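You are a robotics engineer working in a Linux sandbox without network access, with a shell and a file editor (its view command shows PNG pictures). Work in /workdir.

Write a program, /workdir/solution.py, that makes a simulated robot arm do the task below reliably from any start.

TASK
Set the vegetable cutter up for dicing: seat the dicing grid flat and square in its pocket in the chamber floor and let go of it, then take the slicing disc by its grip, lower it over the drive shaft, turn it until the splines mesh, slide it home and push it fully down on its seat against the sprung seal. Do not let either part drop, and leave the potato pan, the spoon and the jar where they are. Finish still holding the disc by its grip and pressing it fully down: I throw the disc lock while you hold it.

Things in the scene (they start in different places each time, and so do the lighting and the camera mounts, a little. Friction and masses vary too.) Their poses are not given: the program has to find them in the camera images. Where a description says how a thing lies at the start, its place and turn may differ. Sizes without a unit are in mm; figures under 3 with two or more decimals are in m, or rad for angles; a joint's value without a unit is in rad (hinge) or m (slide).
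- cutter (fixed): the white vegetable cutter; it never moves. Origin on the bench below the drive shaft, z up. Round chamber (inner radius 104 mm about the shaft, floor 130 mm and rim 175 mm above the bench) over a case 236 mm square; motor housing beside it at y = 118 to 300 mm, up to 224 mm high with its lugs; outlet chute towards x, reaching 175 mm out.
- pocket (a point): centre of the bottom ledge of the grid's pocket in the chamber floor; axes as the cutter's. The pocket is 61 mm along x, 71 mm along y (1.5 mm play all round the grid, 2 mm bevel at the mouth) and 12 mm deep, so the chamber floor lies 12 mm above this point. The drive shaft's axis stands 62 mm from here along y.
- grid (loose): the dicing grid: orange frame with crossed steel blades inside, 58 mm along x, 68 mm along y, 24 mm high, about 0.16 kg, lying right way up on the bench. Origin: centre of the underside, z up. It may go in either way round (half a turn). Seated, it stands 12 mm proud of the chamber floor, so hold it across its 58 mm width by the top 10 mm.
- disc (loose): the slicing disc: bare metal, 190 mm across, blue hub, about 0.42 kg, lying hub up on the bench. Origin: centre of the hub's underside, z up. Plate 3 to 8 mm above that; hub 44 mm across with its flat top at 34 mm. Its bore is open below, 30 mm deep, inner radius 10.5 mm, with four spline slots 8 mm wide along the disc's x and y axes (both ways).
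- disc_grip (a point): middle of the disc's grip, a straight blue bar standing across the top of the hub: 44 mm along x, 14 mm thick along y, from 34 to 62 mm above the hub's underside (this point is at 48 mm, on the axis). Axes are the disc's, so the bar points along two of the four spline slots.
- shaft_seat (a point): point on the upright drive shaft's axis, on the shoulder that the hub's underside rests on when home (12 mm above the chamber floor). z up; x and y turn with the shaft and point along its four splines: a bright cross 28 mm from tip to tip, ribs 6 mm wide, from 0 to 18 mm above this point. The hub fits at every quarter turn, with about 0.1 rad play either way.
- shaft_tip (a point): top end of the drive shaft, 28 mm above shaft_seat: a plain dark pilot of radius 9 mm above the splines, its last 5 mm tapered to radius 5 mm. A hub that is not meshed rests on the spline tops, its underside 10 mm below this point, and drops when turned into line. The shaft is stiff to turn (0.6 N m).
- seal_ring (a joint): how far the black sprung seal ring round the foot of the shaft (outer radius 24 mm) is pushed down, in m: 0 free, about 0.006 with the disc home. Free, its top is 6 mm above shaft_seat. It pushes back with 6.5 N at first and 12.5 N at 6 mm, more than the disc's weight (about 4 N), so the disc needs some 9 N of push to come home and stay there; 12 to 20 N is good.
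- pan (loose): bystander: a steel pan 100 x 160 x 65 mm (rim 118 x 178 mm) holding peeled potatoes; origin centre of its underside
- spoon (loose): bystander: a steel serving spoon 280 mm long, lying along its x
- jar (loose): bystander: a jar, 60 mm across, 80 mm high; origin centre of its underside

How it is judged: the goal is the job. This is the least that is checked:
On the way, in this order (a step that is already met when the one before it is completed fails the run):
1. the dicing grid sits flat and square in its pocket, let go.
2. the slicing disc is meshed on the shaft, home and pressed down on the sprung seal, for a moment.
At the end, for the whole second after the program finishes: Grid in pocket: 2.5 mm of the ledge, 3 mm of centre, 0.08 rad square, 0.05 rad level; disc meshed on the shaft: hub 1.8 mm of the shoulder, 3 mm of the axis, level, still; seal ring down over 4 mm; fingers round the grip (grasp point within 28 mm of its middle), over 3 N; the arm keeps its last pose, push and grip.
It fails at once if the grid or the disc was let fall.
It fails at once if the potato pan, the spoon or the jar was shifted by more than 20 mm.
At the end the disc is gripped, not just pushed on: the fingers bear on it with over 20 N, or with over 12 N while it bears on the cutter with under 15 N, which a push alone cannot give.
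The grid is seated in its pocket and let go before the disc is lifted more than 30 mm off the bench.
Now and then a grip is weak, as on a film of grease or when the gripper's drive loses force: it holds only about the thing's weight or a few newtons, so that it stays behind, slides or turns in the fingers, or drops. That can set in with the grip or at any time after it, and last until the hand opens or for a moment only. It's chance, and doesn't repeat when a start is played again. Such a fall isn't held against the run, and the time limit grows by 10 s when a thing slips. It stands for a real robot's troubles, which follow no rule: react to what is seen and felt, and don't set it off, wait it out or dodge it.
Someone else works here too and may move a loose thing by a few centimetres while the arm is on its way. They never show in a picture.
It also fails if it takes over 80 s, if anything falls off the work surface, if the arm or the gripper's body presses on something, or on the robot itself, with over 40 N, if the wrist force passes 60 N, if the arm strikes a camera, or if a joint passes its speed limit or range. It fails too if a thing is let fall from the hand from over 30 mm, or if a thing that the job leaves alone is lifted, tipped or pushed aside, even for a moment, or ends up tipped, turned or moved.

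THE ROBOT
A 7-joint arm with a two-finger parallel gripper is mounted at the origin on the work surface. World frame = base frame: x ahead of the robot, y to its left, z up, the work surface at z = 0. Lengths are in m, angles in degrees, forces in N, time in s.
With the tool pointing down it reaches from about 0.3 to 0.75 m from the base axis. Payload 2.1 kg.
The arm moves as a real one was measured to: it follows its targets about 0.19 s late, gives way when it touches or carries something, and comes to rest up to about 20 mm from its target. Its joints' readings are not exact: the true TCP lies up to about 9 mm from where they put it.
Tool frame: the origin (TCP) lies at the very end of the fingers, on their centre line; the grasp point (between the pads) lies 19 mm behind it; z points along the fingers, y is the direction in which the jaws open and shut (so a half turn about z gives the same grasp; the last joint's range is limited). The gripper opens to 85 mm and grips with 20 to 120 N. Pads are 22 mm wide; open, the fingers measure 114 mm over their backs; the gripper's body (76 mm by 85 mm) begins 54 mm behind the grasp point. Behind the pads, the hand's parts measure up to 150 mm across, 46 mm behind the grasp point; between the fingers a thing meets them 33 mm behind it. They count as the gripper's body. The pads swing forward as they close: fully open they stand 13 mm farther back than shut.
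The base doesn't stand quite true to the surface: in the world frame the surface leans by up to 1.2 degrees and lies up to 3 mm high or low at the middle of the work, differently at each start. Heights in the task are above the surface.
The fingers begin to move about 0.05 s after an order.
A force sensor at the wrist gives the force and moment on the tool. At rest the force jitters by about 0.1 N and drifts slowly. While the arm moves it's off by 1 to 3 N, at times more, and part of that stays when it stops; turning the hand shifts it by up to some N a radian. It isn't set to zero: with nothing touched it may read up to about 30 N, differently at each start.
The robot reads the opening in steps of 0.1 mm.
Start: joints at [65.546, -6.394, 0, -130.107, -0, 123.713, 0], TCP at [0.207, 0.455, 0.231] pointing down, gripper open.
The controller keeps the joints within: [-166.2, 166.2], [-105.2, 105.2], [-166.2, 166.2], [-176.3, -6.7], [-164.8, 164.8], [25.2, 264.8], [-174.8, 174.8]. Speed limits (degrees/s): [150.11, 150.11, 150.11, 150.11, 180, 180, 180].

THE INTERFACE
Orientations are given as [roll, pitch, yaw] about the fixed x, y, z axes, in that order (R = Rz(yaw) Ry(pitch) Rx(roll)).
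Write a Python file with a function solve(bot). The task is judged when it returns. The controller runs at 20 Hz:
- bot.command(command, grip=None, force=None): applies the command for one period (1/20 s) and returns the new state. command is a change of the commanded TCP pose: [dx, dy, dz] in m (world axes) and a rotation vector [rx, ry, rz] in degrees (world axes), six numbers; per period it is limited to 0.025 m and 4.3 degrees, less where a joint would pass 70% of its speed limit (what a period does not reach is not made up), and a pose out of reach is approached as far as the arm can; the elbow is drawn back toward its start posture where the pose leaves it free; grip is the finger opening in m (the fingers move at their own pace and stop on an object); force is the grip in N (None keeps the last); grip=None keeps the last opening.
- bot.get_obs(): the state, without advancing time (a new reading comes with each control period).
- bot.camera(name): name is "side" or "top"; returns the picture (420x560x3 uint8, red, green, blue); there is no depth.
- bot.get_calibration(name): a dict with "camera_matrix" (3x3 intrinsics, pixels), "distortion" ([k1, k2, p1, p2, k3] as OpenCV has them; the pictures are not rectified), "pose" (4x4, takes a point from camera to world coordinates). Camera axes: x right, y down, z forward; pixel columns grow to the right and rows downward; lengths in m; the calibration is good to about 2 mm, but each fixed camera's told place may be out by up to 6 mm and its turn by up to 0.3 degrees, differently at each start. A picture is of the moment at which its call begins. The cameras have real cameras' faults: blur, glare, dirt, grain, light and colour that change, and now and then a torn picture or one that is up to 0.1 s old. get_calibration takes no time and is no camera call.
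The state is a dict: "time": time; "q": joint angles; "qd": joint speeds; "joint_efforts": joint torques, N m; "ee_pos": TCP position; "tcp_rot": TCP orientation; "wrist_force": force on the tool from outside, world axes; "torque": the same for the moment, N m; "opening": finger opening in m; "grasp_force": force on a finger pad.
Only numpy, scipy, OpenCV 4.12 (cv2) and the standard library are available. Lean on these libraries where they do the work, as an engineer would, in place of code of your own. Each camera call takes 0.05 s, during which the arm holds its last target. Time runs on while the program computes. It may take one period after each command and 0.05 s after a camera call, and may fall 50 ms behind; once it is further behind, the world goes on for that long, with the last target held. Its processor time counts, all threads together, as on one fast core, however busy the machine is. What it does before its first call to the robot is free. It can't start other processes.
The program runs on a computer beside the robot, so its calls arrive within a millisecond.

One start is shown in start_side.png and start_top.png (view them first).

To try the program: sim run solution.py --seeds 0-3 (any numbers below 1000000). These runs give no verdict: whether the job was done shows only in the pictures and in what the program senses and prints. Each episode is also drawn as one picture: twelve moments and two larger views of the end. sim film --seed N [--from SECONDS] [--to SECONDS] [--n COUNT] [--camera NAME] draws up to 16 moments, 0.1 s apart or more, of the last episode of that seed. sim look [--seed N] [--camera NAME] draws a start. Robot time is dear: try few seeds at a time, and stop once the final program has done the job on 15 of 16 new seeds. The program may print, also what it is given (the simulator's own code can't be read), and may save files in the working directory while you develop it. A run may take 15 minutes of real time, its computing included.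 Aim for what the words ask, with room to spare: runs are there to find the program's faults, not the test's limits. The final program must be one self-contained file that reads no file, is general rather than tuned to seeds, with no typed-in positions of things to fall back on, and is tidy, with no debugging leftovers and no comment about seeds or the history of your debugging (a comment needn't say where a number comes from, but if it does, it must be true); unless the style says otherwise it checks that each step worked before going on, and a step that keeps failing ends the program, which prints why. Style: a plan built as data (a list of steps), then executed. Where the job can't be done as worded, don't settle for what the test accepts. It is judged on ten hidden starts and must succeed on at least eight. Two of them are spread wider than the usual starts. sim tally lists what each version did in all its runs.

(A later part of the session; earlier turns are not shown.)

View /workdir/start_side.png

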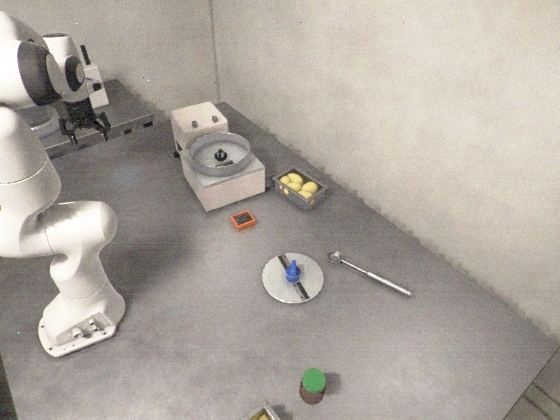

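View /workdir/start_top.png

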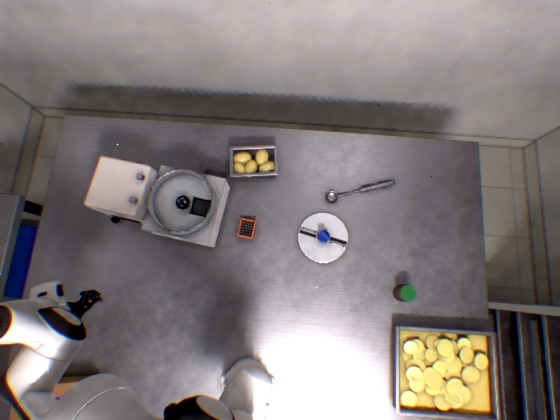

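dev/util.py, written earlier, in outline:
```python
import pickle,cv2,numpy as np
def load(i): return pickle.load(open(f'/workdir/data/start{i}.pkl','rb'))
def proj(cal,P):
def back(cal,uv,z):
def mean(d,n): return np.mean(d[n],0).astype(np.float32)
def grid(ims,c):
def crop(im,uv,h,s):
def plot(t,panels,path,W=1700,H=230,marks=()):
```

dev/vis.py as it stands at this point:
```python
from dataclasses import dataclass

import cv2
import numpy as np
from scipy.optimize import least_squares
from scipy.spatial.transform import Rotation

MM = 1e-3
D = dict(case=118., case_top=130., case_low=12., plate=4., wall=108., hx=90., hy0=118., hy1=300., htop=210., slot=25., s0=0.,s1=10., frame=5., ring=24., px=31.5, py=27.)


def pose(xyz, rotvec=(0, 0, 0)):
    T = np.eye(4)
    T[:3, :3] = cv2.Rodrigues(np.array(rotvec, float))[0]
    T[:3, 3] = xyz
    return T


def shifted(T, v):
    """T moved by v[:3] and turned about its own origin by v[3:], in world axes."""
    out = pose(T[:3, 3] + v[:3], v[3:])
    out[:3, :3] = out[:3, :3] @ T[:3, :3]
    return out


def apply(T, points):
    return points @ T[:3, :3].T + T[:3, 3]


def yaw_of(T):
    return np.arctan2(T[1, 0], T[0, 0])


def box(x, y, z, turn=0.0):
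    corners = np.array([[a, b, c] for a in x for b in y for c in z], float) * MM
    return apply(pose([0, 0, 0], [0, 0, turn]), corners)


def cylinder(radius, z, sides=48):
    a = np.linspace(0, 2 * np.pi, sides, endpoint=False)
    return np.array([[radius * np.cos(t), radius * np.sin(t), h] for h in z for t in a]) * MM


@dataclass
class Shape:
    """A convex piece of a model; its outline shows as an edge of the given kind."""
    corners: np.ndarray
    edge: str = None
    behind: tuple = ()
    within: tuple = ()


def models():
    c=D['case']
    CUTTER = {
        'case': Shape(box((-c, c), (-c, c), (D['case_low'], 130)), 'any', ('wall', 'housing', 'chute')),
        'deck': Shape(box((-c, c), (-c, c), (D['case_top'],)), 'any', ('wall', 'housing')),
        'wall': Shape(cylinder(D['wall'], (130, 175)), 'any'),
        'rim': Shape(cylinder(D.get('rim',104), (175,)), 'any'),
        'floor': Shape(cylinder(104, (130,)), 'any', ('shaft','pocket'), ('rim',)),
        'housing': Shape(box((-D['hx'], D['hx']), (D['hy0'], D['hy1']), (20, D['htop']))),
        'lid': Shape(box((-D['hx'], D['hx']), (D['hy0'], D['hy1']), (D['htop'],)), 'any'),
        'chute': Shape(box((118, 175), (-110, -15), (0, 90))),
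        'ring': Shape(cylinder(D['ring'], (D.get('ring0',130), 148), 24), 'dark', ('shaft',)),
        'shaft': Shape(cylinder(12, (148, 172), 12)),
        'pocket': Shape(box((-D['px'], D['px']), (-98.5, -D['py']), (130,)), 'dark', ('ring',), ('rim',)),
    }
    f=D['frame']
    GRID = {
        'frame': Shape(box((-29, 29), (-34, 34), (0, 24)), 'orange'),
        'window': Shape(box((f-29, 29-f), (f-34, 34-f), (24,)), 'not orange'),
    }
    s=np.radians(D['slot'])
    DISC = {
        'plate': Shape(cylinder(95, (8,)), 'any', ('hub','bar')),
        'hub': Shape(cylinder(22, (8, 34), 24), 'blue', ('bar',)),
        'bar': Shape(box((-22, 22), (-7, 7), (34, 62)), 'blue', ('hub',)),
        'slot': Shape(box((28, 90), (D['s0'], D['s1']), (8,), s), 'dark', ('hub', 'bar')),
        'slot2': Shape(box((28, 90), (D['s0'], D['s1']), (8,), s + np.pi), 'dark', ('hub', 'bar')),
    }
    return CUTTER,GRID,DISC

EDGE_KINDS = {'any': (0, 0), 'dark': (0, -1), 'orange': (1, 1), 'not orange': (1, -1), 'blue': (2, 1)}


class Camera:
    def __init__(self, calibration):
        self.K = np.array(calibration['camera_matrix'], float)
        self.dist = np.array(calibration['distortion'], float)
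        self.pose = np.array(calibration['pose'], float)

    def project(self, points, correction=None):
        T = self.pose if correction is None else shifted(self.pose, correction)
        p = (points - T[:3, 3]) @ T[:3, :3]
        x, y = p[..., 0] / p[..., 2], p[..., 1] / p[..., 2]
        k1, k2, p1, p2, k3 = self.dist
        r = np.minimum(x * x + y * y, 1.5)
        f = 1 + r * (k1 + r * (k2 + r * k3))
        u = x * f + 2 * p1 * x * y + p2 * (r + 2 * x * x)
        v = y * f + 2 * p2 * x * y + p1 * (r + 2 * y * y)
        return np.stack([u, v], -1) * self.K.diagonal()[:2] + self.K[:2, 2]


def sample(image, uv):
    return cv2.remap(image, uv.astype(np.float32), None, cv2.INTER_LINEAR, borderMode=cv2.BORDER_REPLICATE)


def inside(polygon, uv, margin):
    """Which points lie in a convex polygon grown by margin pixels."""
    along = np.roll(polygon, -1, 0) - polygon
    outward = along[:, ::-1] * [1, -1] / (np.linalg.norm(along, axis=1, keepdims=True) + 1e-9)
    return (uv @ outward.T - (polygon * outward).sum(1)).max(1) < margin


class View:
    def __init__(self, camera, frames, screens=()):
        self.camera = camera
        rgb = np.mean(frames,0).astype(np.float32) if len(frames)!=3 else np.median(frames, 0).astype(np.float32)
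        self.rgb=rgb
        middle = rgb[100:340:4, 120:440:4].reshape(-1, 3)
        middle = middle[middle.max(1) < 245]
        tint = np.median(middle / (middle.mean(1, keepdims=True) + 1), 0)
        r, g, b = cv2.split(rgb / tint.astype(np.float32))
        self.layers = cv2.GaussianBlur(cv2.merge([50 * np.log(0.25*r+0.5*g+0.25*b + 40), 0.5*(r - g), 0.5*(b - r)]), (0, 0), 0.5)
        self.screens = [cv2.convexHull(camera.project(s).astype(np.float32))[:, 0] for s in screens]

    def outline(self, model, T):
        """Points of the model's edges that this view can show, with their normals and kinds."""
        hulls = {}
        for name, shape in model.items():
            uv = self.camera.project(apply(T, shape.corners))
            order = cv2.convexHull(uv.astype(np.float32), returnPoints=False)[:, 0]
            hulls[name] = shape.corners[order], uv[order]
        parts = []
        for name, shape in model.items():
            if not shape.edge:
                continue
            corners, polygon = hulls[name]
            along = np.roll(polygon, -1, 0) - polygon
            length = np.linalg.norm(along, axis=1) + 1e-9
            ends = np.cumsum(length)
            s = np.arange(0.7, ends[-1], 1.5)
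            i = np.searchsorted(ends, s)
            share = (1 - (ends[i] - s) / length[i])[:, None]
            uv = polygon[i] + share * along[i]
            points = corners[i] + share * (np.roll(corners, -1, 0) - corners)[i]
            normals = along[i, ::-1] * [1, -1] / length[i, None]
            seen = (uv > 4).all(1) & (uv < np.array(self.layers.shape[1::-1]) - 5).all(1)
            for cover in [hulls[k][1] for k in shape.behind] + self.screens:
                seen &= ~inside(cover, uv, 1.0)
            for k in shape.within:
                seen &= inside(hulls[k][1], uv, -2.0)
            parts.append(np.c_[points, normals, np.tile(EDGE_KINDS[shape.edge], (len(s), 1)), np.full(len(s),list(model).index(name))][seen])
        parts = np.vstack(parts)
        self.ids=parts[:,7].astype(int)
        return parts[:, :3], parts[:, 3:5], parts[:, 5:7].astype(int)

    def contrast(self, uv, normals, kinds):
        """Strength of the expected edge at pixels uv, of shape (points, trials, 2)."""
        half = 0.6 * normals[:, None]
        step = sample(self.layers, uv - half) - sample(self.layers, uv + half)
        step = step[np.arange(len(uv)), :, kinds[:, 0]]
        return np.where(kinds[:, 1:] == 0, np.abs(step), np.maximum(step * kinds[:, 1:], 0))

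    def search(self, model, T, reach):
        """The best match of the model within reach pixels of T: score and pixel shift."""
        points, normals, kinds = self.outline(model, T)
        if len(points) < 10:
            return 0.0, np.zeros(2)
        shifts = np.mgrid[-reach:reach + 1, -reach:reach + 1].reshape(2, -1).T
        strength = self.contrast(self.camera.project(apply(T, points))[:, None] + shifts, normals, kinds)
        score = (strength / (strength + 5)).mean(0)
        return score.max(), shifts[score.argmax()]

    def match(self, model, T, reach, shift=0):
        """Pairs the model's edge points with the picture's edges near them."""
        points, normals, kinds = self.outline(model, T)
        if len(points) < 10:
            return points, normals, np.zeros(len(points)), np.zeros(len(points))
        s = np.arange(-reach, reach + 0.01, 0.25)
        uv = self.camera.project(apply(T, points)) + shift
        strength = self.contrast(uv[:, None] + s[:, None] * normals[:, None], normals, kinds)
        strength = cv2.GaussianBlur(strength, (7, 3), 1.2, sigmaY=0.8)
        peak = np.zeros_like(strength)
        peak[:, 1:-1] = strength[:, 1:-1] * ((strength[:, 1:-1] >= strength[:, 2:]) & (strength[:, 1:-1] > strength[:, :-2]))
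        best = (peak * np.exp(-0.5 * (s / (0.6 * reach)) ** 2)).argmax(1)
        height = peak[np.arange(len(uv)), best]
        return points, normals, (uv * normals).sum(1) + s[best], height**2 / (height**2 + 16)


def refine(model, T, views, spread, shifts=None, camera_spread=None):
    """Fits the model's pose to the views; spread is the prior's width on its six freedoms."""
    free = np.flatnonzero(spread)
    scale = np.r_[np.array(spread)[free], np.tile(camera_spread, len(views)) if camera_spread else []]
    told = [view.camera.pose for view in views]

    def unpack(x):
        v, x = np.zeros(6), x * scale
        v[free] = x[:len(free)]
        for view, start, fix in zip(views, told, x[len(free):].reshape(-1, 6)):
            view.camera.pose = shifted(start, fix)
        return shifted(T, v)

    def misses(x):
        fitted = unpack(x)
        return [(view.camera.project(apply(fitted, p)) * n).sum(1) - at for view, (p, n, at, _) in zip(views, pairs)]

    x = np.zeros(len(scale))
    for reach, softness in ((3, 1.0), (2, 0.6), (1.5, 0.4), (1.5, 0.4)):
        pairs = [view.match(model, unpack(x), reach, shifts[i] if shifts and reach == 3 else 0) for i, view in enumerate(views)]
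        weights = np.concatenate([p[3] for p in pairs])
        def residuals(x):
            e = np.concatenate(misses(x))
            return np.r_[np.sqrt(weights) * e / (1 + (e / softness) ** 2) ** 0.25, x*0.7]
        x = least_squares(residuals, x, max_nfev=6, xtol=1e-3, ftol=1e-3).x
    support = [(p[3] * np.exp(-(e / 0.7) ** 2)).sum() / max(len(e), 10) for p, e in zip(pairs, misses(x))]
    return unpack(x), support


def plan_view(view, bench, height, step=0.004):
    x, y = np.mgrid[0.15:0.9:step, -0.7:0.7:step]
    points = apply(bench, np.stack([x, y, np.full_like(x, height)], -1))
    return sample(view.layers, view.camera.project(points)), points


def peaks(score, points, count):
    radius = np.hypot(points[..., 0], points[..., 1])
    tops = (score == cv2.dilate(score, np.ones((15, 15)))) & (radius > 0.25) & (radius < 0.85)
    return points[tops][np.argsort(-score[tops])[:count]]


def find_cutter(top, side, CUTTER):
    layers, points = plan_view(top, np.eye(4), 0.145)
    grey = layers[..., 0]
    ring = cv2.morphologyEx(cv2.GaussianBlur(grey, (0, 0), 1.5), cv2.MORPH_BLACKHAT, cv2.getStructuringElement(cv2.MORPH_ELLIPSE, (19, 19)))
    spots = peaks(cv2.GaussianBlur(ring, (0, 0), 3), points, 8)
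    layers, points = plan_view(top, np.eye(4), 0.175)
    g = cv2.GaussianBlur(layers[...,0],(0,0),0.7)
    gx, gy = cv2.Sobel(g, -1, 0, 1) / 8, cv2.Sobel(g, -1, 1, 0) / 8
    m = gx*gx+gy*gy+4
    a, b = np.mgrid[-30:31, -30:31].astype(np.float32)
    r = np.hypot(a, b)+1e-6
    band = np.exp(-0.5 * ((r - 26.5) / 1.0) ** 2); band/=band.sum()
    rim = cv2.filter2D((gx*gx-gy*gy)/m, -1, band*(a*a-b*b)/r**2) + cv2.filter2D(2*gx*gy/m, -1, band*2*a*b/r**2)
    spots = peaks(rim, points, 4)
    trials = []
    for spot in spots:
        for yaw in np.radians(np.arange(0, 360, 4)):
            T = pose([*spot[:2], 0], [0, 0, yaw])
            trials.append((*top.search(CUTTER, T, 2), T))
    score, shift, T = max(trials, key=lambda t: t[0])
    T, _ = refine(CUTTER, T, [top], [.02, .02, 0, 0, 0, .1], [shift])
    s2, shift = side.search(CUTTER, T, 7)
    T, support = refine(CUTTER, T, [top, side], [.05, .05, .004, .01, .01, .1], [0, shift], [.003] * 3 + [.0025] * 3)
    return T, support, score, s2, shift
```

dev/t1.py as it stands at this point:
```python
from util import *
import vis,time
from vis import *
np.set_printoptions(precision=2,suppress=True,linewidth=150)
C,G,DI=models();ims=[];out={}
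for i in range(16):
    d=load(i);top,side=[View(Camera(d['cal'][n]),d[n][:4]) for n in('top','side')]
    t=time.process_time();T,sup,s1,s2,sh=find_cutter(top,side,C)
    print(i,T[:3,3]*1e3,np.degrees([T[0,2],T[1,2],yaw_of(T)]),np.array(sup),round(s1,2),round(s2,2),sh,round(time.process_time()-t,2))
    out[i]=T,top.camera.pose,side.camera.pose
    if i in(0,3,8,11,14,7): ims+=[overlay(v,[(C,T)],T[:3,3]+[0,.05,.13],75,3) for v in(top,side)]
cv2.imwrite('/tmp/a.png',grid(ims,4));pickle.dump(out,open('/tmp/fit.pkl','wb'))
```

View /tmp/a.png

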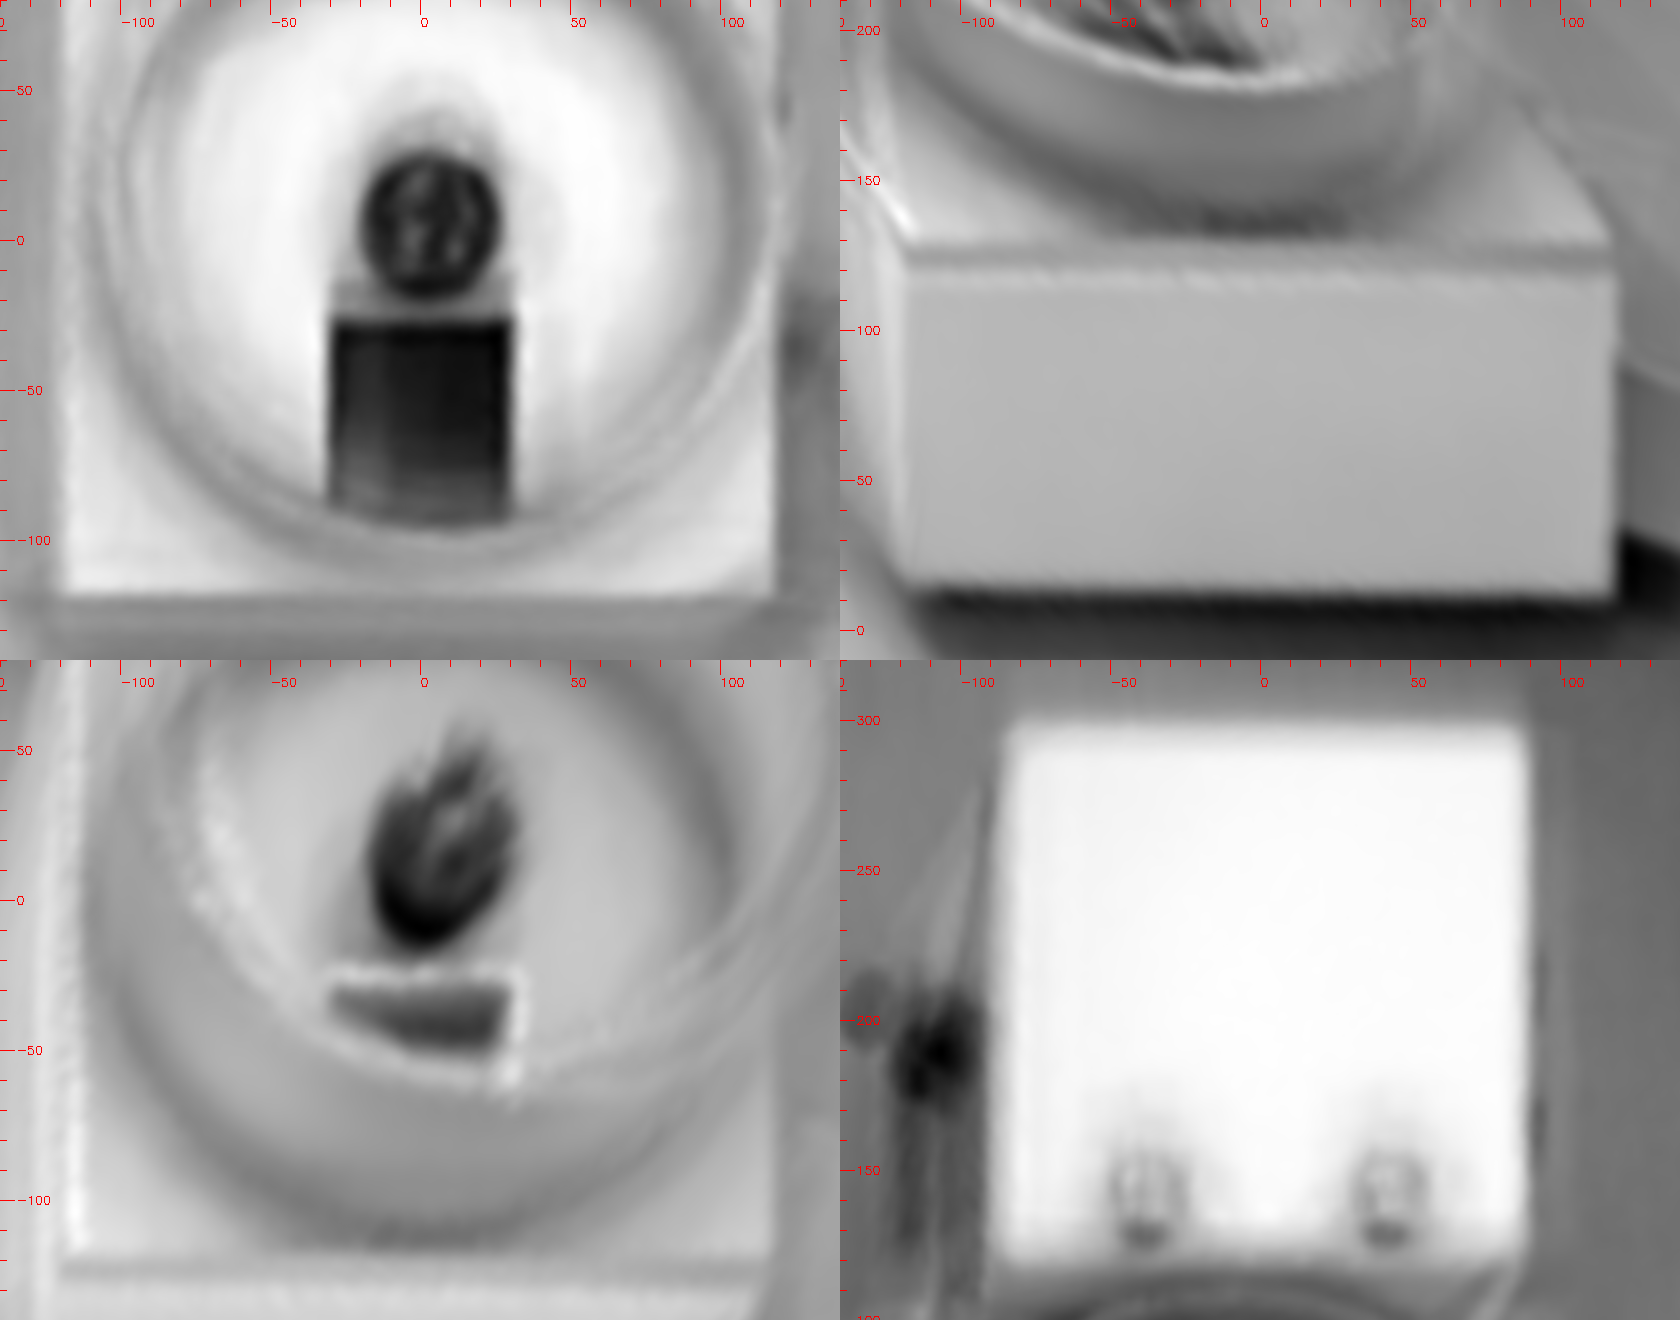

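```bash
cd /workdir/dev; python3 - <<'E'
s=open('vis.py').read()
s=s.replace("""        'case': Shape(box((-c, c), (-c, c), (D['case_low'], 130)), 'any', ('wall', 'housing', 'chute')),
        'deck': Shape(box((-c, c), (-c, c), (D['case_top'],)), 'any', ('wall', 'housing')),""",
"""        'case': Shape(box((-c, c), (-c, c), (D['case_low'], 130)), 'any', ('wall', 'housing', 'chute','deck')),
        'deck': Shape(box((-c, c), (-c, c), (D['case_top'],130)), 'any', ('wall', 'housing')),""")
s=s.replace("case_top=130.","case_top=121.,ring0=140.,foot=18.,rim=104.")
s=s.replace("""'dark', ('shaft',)),
""","""'dark', ('shaft','foot')),
        'foot': Shape(cylinder(D['foot'], (130, 140), 24), 'dark', ('ring',)),
""").replace("('shaft','pocket'), ('rim',)","('shaft','ring','pocket'), ('rim',)")
open('vis.py','w').write(s)
E
cat > t3.py <<'E'
from util import *
import vis
from vis import *
from multiprocessing import Pool
fit=pickle.load(open('/tmp/fit.pkl','rb'))
V=[[View(Camera(d['cal'][n]),d[n][:4]) for n in('top','side')]+[d] for d in map(load,range(16))]
def one(a):
    i,dd=a;vis.D.update(dd);C=models()[0];top,side,d=V[i]
    top.camera.pose=fit[i][1];side.camera.pose=fit[i][2]
    T,s=refine(C,fit[i][0],[top,side],[.05,.05,.004,.01,.01,.1],None,[.003]*3+[.0025]*3)
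    return sum(s)
cv2.setNumThreads(0)
with Pool(4) as p:
    for k,vals in dict(case_top=[118,120,122,124,126],case_low=[8,10,12,14],wall=[107,108,109,110,112],htop=[204,206,208,210,212],hx=[86,88,90,92],hy0=[118,121,124,127],hy1=[294,296,298,300],ring0=[136,140,143],foot=[14,17,20],px=[30.5,31.5,32.5],py=[25,26.5,28]).items():
        r=[np.mean(p.map(one,[(i,dict(vis.D,**{k:v})) for i in range(16)])) for v in vals]
        print(k,vals,np.round(r,4),flush=True);vis.D[k]=vals[np.argmax(r)]
E
time OMP_NUM_THREADS=1 python3 t3.py
```

```text
case_top [118, 120, 122, 124, 126] [0.7539 0.7542 0.7484 0.7478 0.7543]
case_low [8, 10, 12, 14] [0.7437 0.7529 0.7543 0.756 ]
wall [107, 108, 109, 110, 112] [0.7526 0.756  0.7648 0.7769 0.7712]
htop [204, 206, 208, 210, 212] [0.8343 0.8196 0.8041 0.7769 0.7567]
hx [86, 88, 90, 92] [0.8413 0.8503 0.8343 0.8136]
hy0 [118, 121, 124, 127] [0.8503 0.8448 0.8399 0.8437]
hy1 [294, 296, 298, 300] [0.8317 0.8431 0.8535 0.8503]
ring0 [136, 140, 143] [0.8467 0.8535 0.8546]
foot [14, 17, 20] [0.856  0.8571 0.8484]
px [30.5, 31.5, 32.5] [0.8608 0.8571 0.85  ]
py [25, 26.5, 28] [0.8544 0.8591 0.8618]

real	1m32.638s
user	4m48.766s
sys	0m14.062s
```

```bash
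cd /workdir/dev; python3 - <<'E'
s=open('vis.py').read()
import re
s=re.sub(r"D = dict\(.*\)","D = dict(case=118., case_top=120.,ring0=142.,foot=16.,rim=104., case_low=13., wall=110., hx=88., hy0=120., hy1=298., htop=204., slot=-25., s0=-5.,s1=5., frame=5., ring=24., px=30.5, py=26.5)",s)
s=s.replace("spots = peaks(rim, points, 4)","spots = peaks(rim, points, 1); print(np.round(np.sort(rim[(rim==cv2.dilate(rim,np.ones((15,15))))])[::-1][:3],2),end=' ')")
s+='''

def find_part(model, layer, height, views, bench):
    trials = []
    for view in views:
        layers, points = plan_view(view, bench, height)
        colour = cv2.GaussianBlur(layers[..., layer], (0, 0), 4) - cv2.GaussianBlur(layers[..., layer], (0, 0), 12)
        for spot in peaks(colour, points, 2):
            for yaw in np.radians(np.arange(0, 180, 10)):
                T = bench @ pose([*apply(np.linalg.inv(bench), spot)[:2], 0], [0, 0, yaw])
                found = [v.search(model, T, 4) for v in views]
                trials.append((sum(f[0] for f in found), [f[1] for f in found], T))
    trials.sort(key=lambda t: -t[0])
    fits = [refine(model, T, views, [.02, .02, .003, 0, 0, .2], shifts) for _, shifts, T in trials[:3]]
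    return max(fits, key=lambda f: sum(f[1]))
'''
open('vis.py','w').write(s)
E
OMP_NUM_THREADS=1 python3 t1.py
cat > t4.py <<'E'
from util import *
import vis,time
from vis import *
np.set_printoptions(precision=2,suppress=True,linewidth=150)
fit=pickle.load(open('/tmp/fit.pkl','rb'))
C,G,DI=models();ims=[];ims2=[];out={}
import sys
if len(sys.argv)>1: DI={k:v for k,v in DI.items() if 'slot' not in k}
for i in range(16):
    d=load(i);top,side=[View(Camera(d['cal'][n]),d[n][:4]) for n in('top','side')]
    top.camera.pose=fit[i][1];side.camera.pose=fit[i][2];B=fit[i][0]
    t=time.process_time();r=[]
    for M,l,h,I,hh,s in((G,1,.018,ims,18,6),(DI,2,.04,ims2,36,3)):
        T,sup=find_part(M,l,h,[top,side],B);r.append(T)
        print(i,T[:3,3]*1e3,round(apply(np.linalg.inv(B),T[:3,3])[2]*1e3,1),np.degrees([yaw_of(T)]),np.array(sup),round(time.process_time()-t,2),end='  |  ')
        I+=[overlay(v,[(M,T)],T[:3,3]+[0,0,.012],hh,s) for v in(top,side)]
    print();out[i]=r
cv2.imwrite('/tmp/a.png',grid(ims,8));cv2.imwrite('/tmp/b.png',grid(ims2,8));pickle.dump(out,open('/tmp/fit2.pkl','wb'))
E
OMP_NUM_THREADS=1 python3 t4.py noslot
```

View /tmp/a.png

View /tmp/b.png

```text
[0.52 0.32 0.3 ] 0 [601.36 171.21  -0.46] [ -0.03  -0.51 -16.65] [0.46 0.46] 0.5 0.5 [-2  1] 1.86
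[0.61 0.33 0.29] 1 [662.6  255.77  -3.84] [ 0.17  0.61 12.58] [0.3  0.48] 0.41 0.51 [1 1] 1.83
[0.67 0.27 0.24] 2 [461.68 183.99   0.89] [ 0.21 -0.35  4.32] [0.44 0.45] 0.56 0.48 [-1 -1] 1.86
[0.5  0.29 0.28] 3 [520.51 295.1   -7.08] [-0.44  0.02  0.97] [0.4  0.51] 0.41 0.51 [0 1] 1.93
[0.5  0.34 0.25] 4 [531.59 264.85   1.54] [  0.27   0.55 -14.5 ] [0.28 0.42] 0.36 0.45 [-2 -4] 1.72
[0.52 0.28 0.24] 5 [533.13 282.96   0.24] [ 0.22 -1.   -8.06] [0.44 0.43] 0.43 0.45 [-1 -2] 1.63
[0.52 0.39 0.32] 6 [564.57 231.24  -2.83] [ 0.84 -0.04 -5.01] [0.49 0.41] 0.45 0.46 [ 1 -2] 1.81
[0.64 0.34 0.27] 7 [556.69 327.59   1.23] [ 0.28 -0.74 -9.76] [0.51 0.44] 0.48 0.47 [-2 -2] 1.8
[0.58 0.37 0.32] 8 [471.06 209.7   -6.41] [0.52 0.23 7.71] [0.49 0.42] 0.5 0.46 [0 2] 1.67
[0.6  0.32 0.29] 9 [634.01 274.9   -1.99] [-0.13  0.87  7.19] [0.24 0.44] 0.34 0.45 [-6  0] 1.67
[0.54 0.39 0.36] 10 [673.52 110.41   1.68] [-0.15 -0.04 10.23] [0.32 0.44] 0.42 0.47 [ 2 -4] 1.71
[0.44 0.2  0.13] 11 [520.24 146.71  -3.63] [ -0.08   0.52 -16.06] [0.28 0.4 ] 0.32 0.42 [ 2 -1] 1.77
[0.65 0.32 0.28] 12 [614.59 159.18  -7.38] [ -0.4    0.39 -11.32] [0.52 0.5 ] 0.45 0.47 [-3  1] 1.74
[0.64 0.23 0.22] 13 [607.57 212.11  -3.09] [ 0.84 -0.04 -8.64] [0.53 0.44] 0.53 0.46 [-2  1] 1.68
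[0.74 0.36 0.27] 14 [596.9  226.71  -8.33] [-0.17  0.54 10.19] [0.53 0.51] 0.55 0.49 [1 2] 1.37
[0.7  0.34 0.26] 15 [514.64 203.99  -5.97] [  0.39  -1.06 -15.82] [0.56 0.49] 0.58 0.5 [0 1] 1.79
0 [811.98 -30.57  -1.53] 0.6 [-3.26] [0.08 0.03] 0.73  |  0 [730.55 -69.86  -0.3 ] 2.2 [96.6] [0.12 0.19] 1.72  |  
Traceback (most recent call last):
  File "/workdir/dev/t4.py", line 14, in <module>
    T,sup=find_part(M,l,h,[top,side],B);r.append(T)
          ~~~~~~~~~^^^^^^^^^^^^^^^^^^^^
  File "/workdir/dev/vis.py", line 271, in find_part
    return max(fits, key=lambda f: sum(f[1]))
ValueError: max() iterable argument is empty
```

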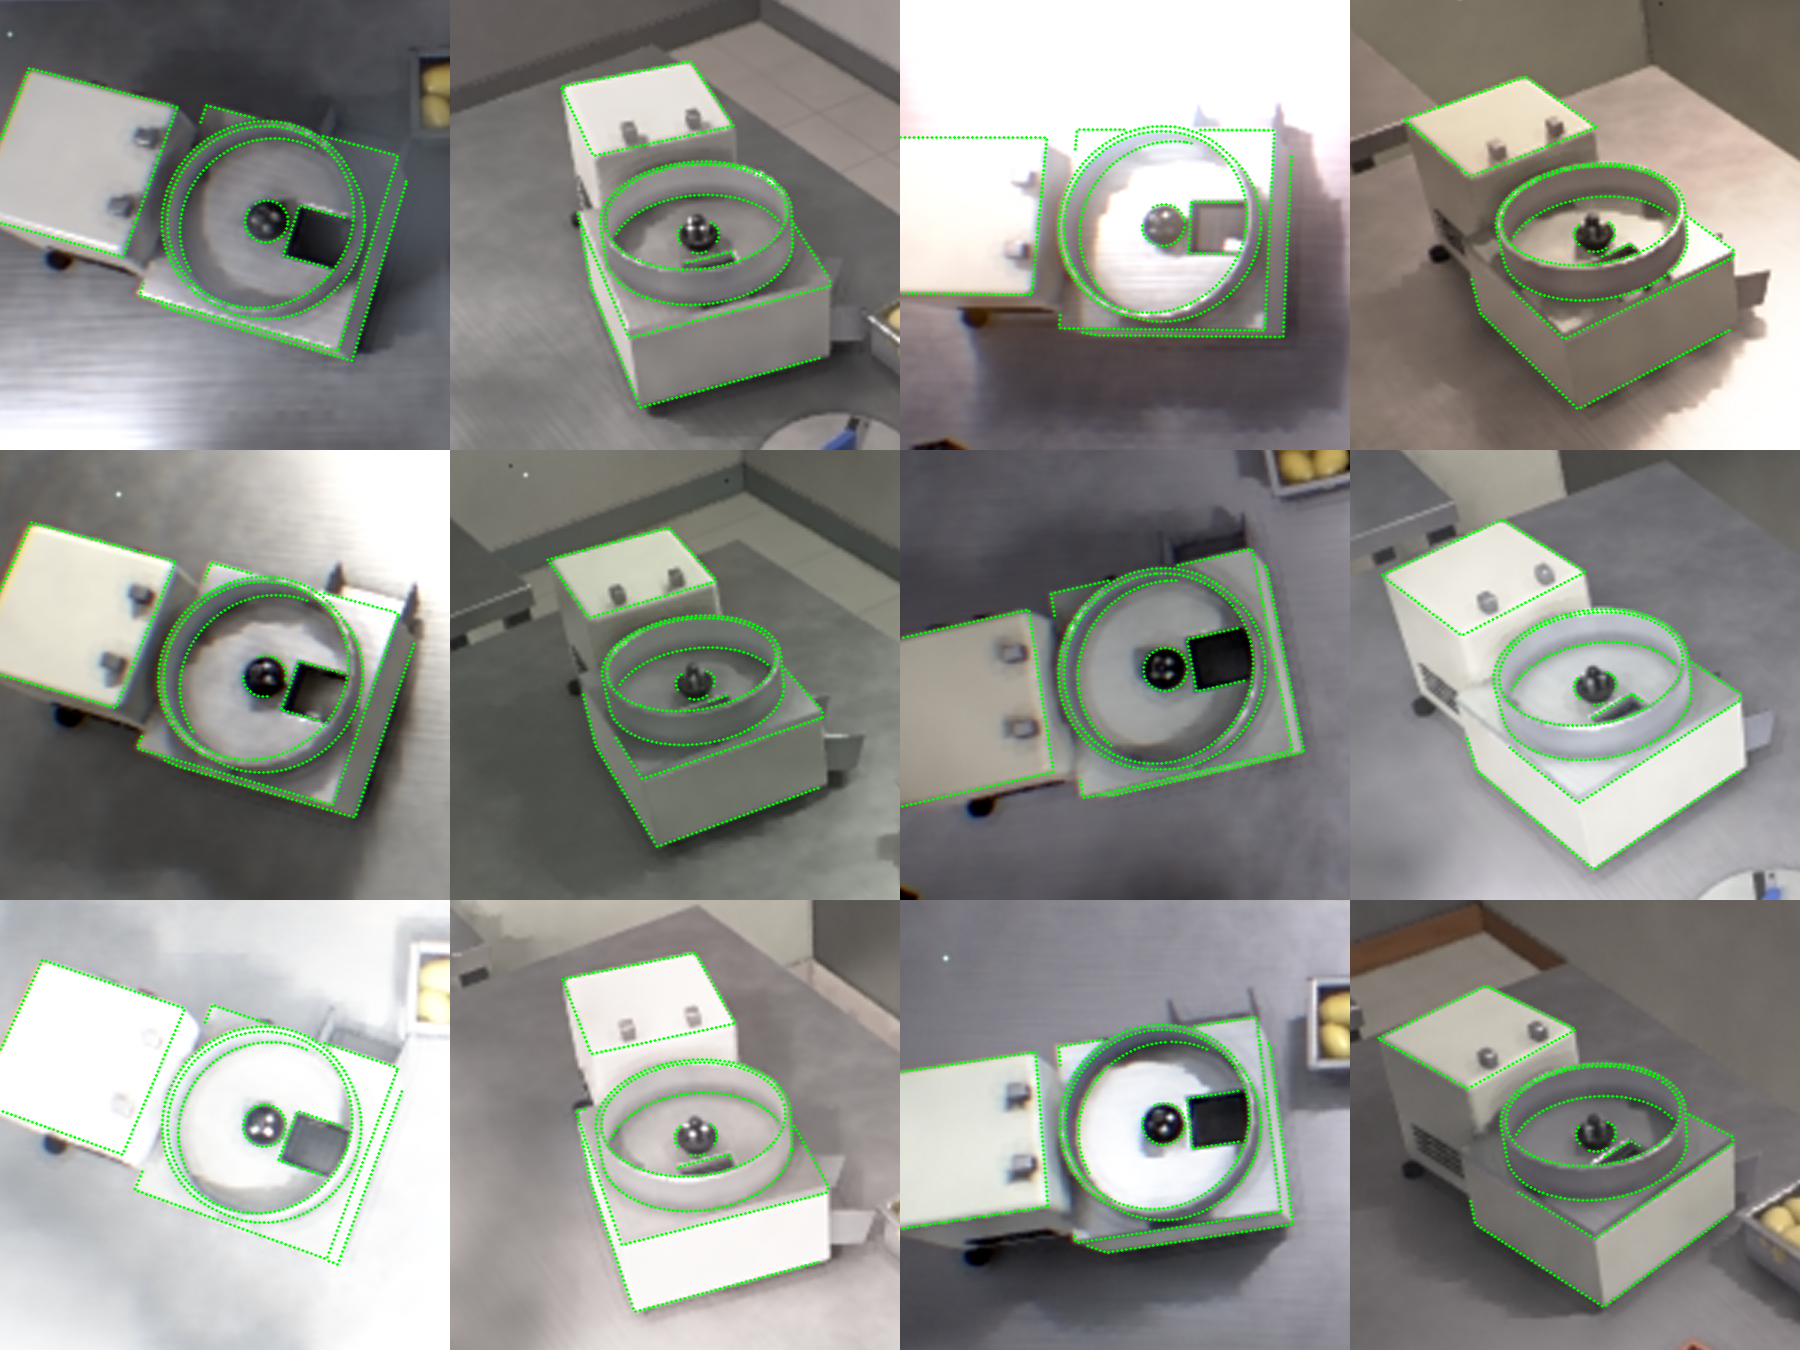

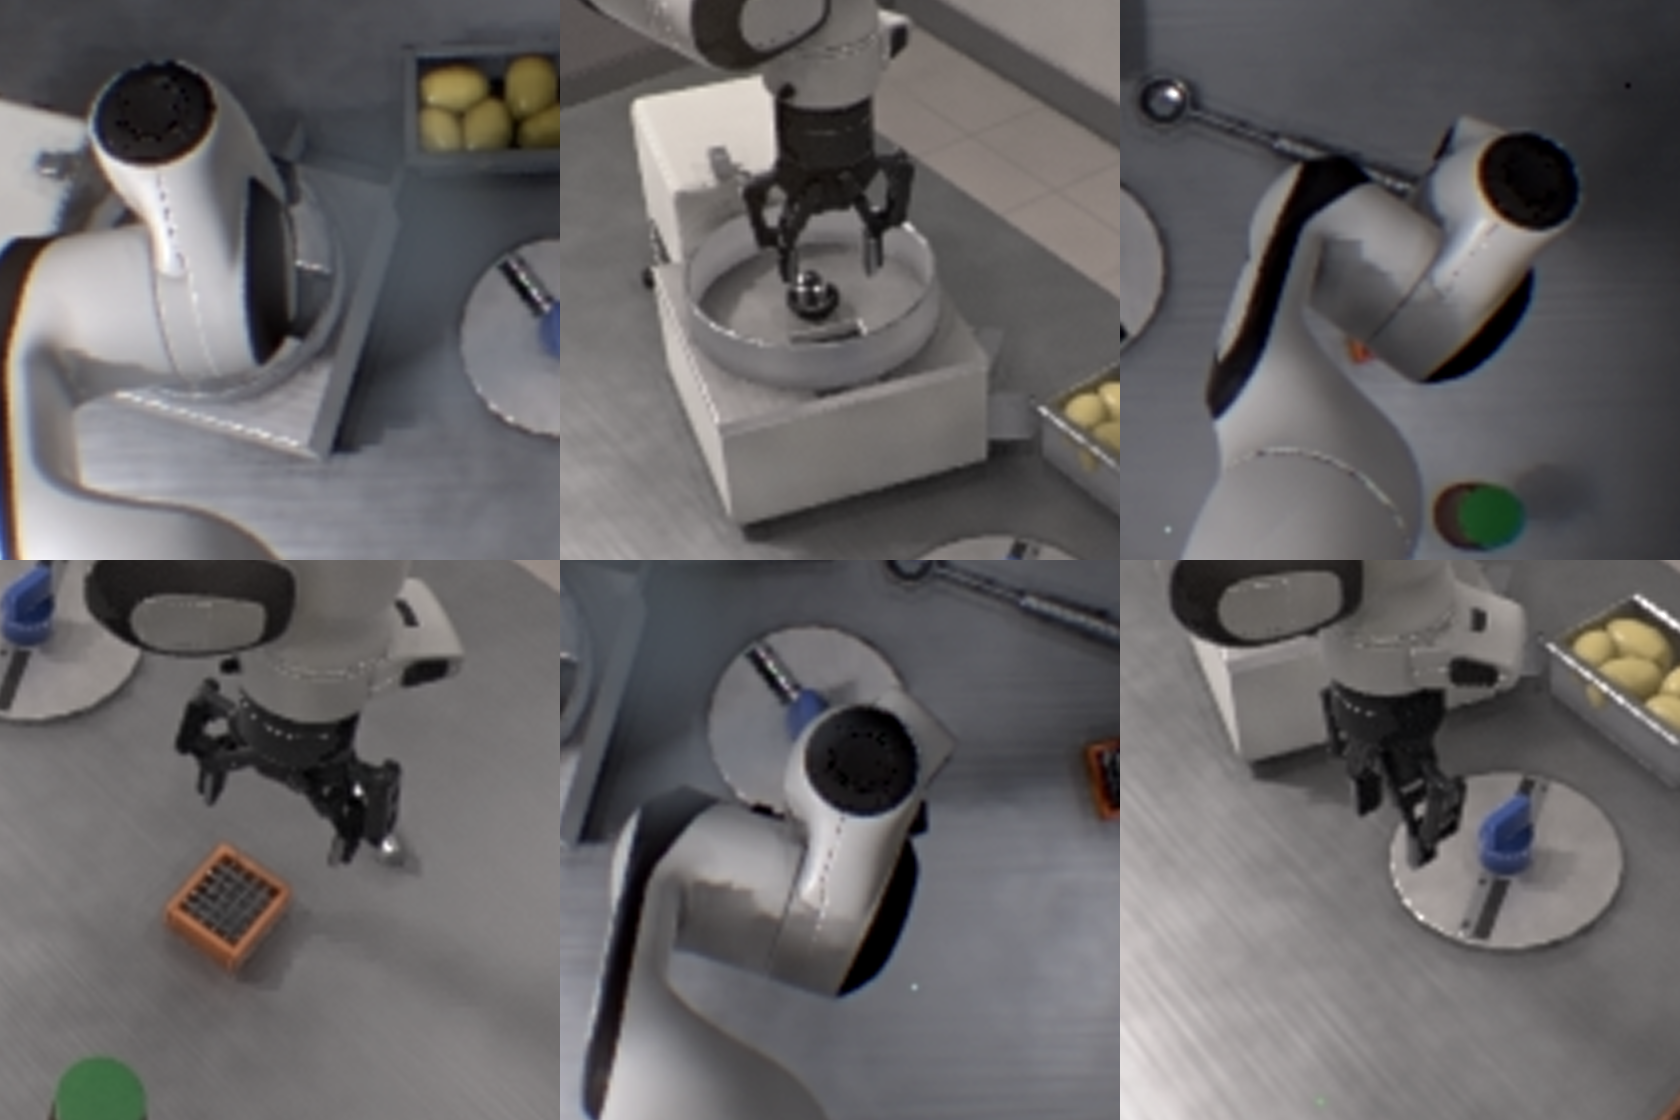

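```bash
cd /workdir/dev; sed -i 's/if i in(0,3,8,11,14,7)/if i in(1,4,9,10,6,11)/' t1.py; cat > t5.py <<'E'
from util import *
from vis import *
fit=pickle.load(open('/tmp/fit.pkl','rb'));C=models()[0];ims=[]
for i in (1,4,9,10,6,11):
    d=load(i);v=View(Camera(d['cal']['top']),d['top'][:4]);v.camera.pose=fit[i][1];T=fit[i][0]
    ims.append(overlay(v,[(C,T)],T[:3,3]+[0,.05,.13],75,4))
    print([np.round(cv2.phaseCorrelate(d['top'][0][100:300,100:400,1].astype(float),f[100:300,100:400,1].astype(float))[0],2) for f in d['top'][1:]],[round(f.mean(),1) for f in d['top']])
cv2.imwrite('/tmp/a.png',grid(ims,3))
E
python3 t5.py
```

View /tmp/a.png

```text
[array([-0.  ,  0.01]), array([-0.01,  0.  ]), array([ 0.  , -0.01]), array([-0., -0.]), array([ 0.01, -0.  ]), array([-0.01, -0.01]), array([-0.,  0.])] [np.float64(167.9), np.float64(167.4), np.float64(168.3), np.float64(168.5), np.float64(168.4), np.float64(168.4), np.float64(168.6), np.float64(168.2)]
[array([-0.01, -0.  ]), array([-0.01, -0.01]), array([ 0.  , -0.01])] [np.float64(127.2), np.float64(127.9), np.float64(127.0), np.float64(129.8)]
[array([-0.01, -0.03]), array([-0.02,  0.01]), array([-0.01, -0.02])] [np.float64(180.9), np.float64(180.6), np.float64(180.9), np.float64(179.8)]
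[array([0.02, 0.01]), array([-0.01,  0.  ]), array([0.02, 0.01])] [np.float64(105.3), np.float64(105.5), np.float64(105.8), np.float64(105.6)]
[array([ 0.02, -0.02]), array([ 0.02, -0.04]), array([0.  , 0.01])] [np.float64(130.6), np.float64(132.5), np.float64(137.2), np.float64(136.6)]
[array([ 0.02, -0.03]), array([0.05, 0.02]), array([0.11, 0.06])] [np.float64(214.5), np.float64(210.7), np.float64(200.9), np.float64(200.9)]
```

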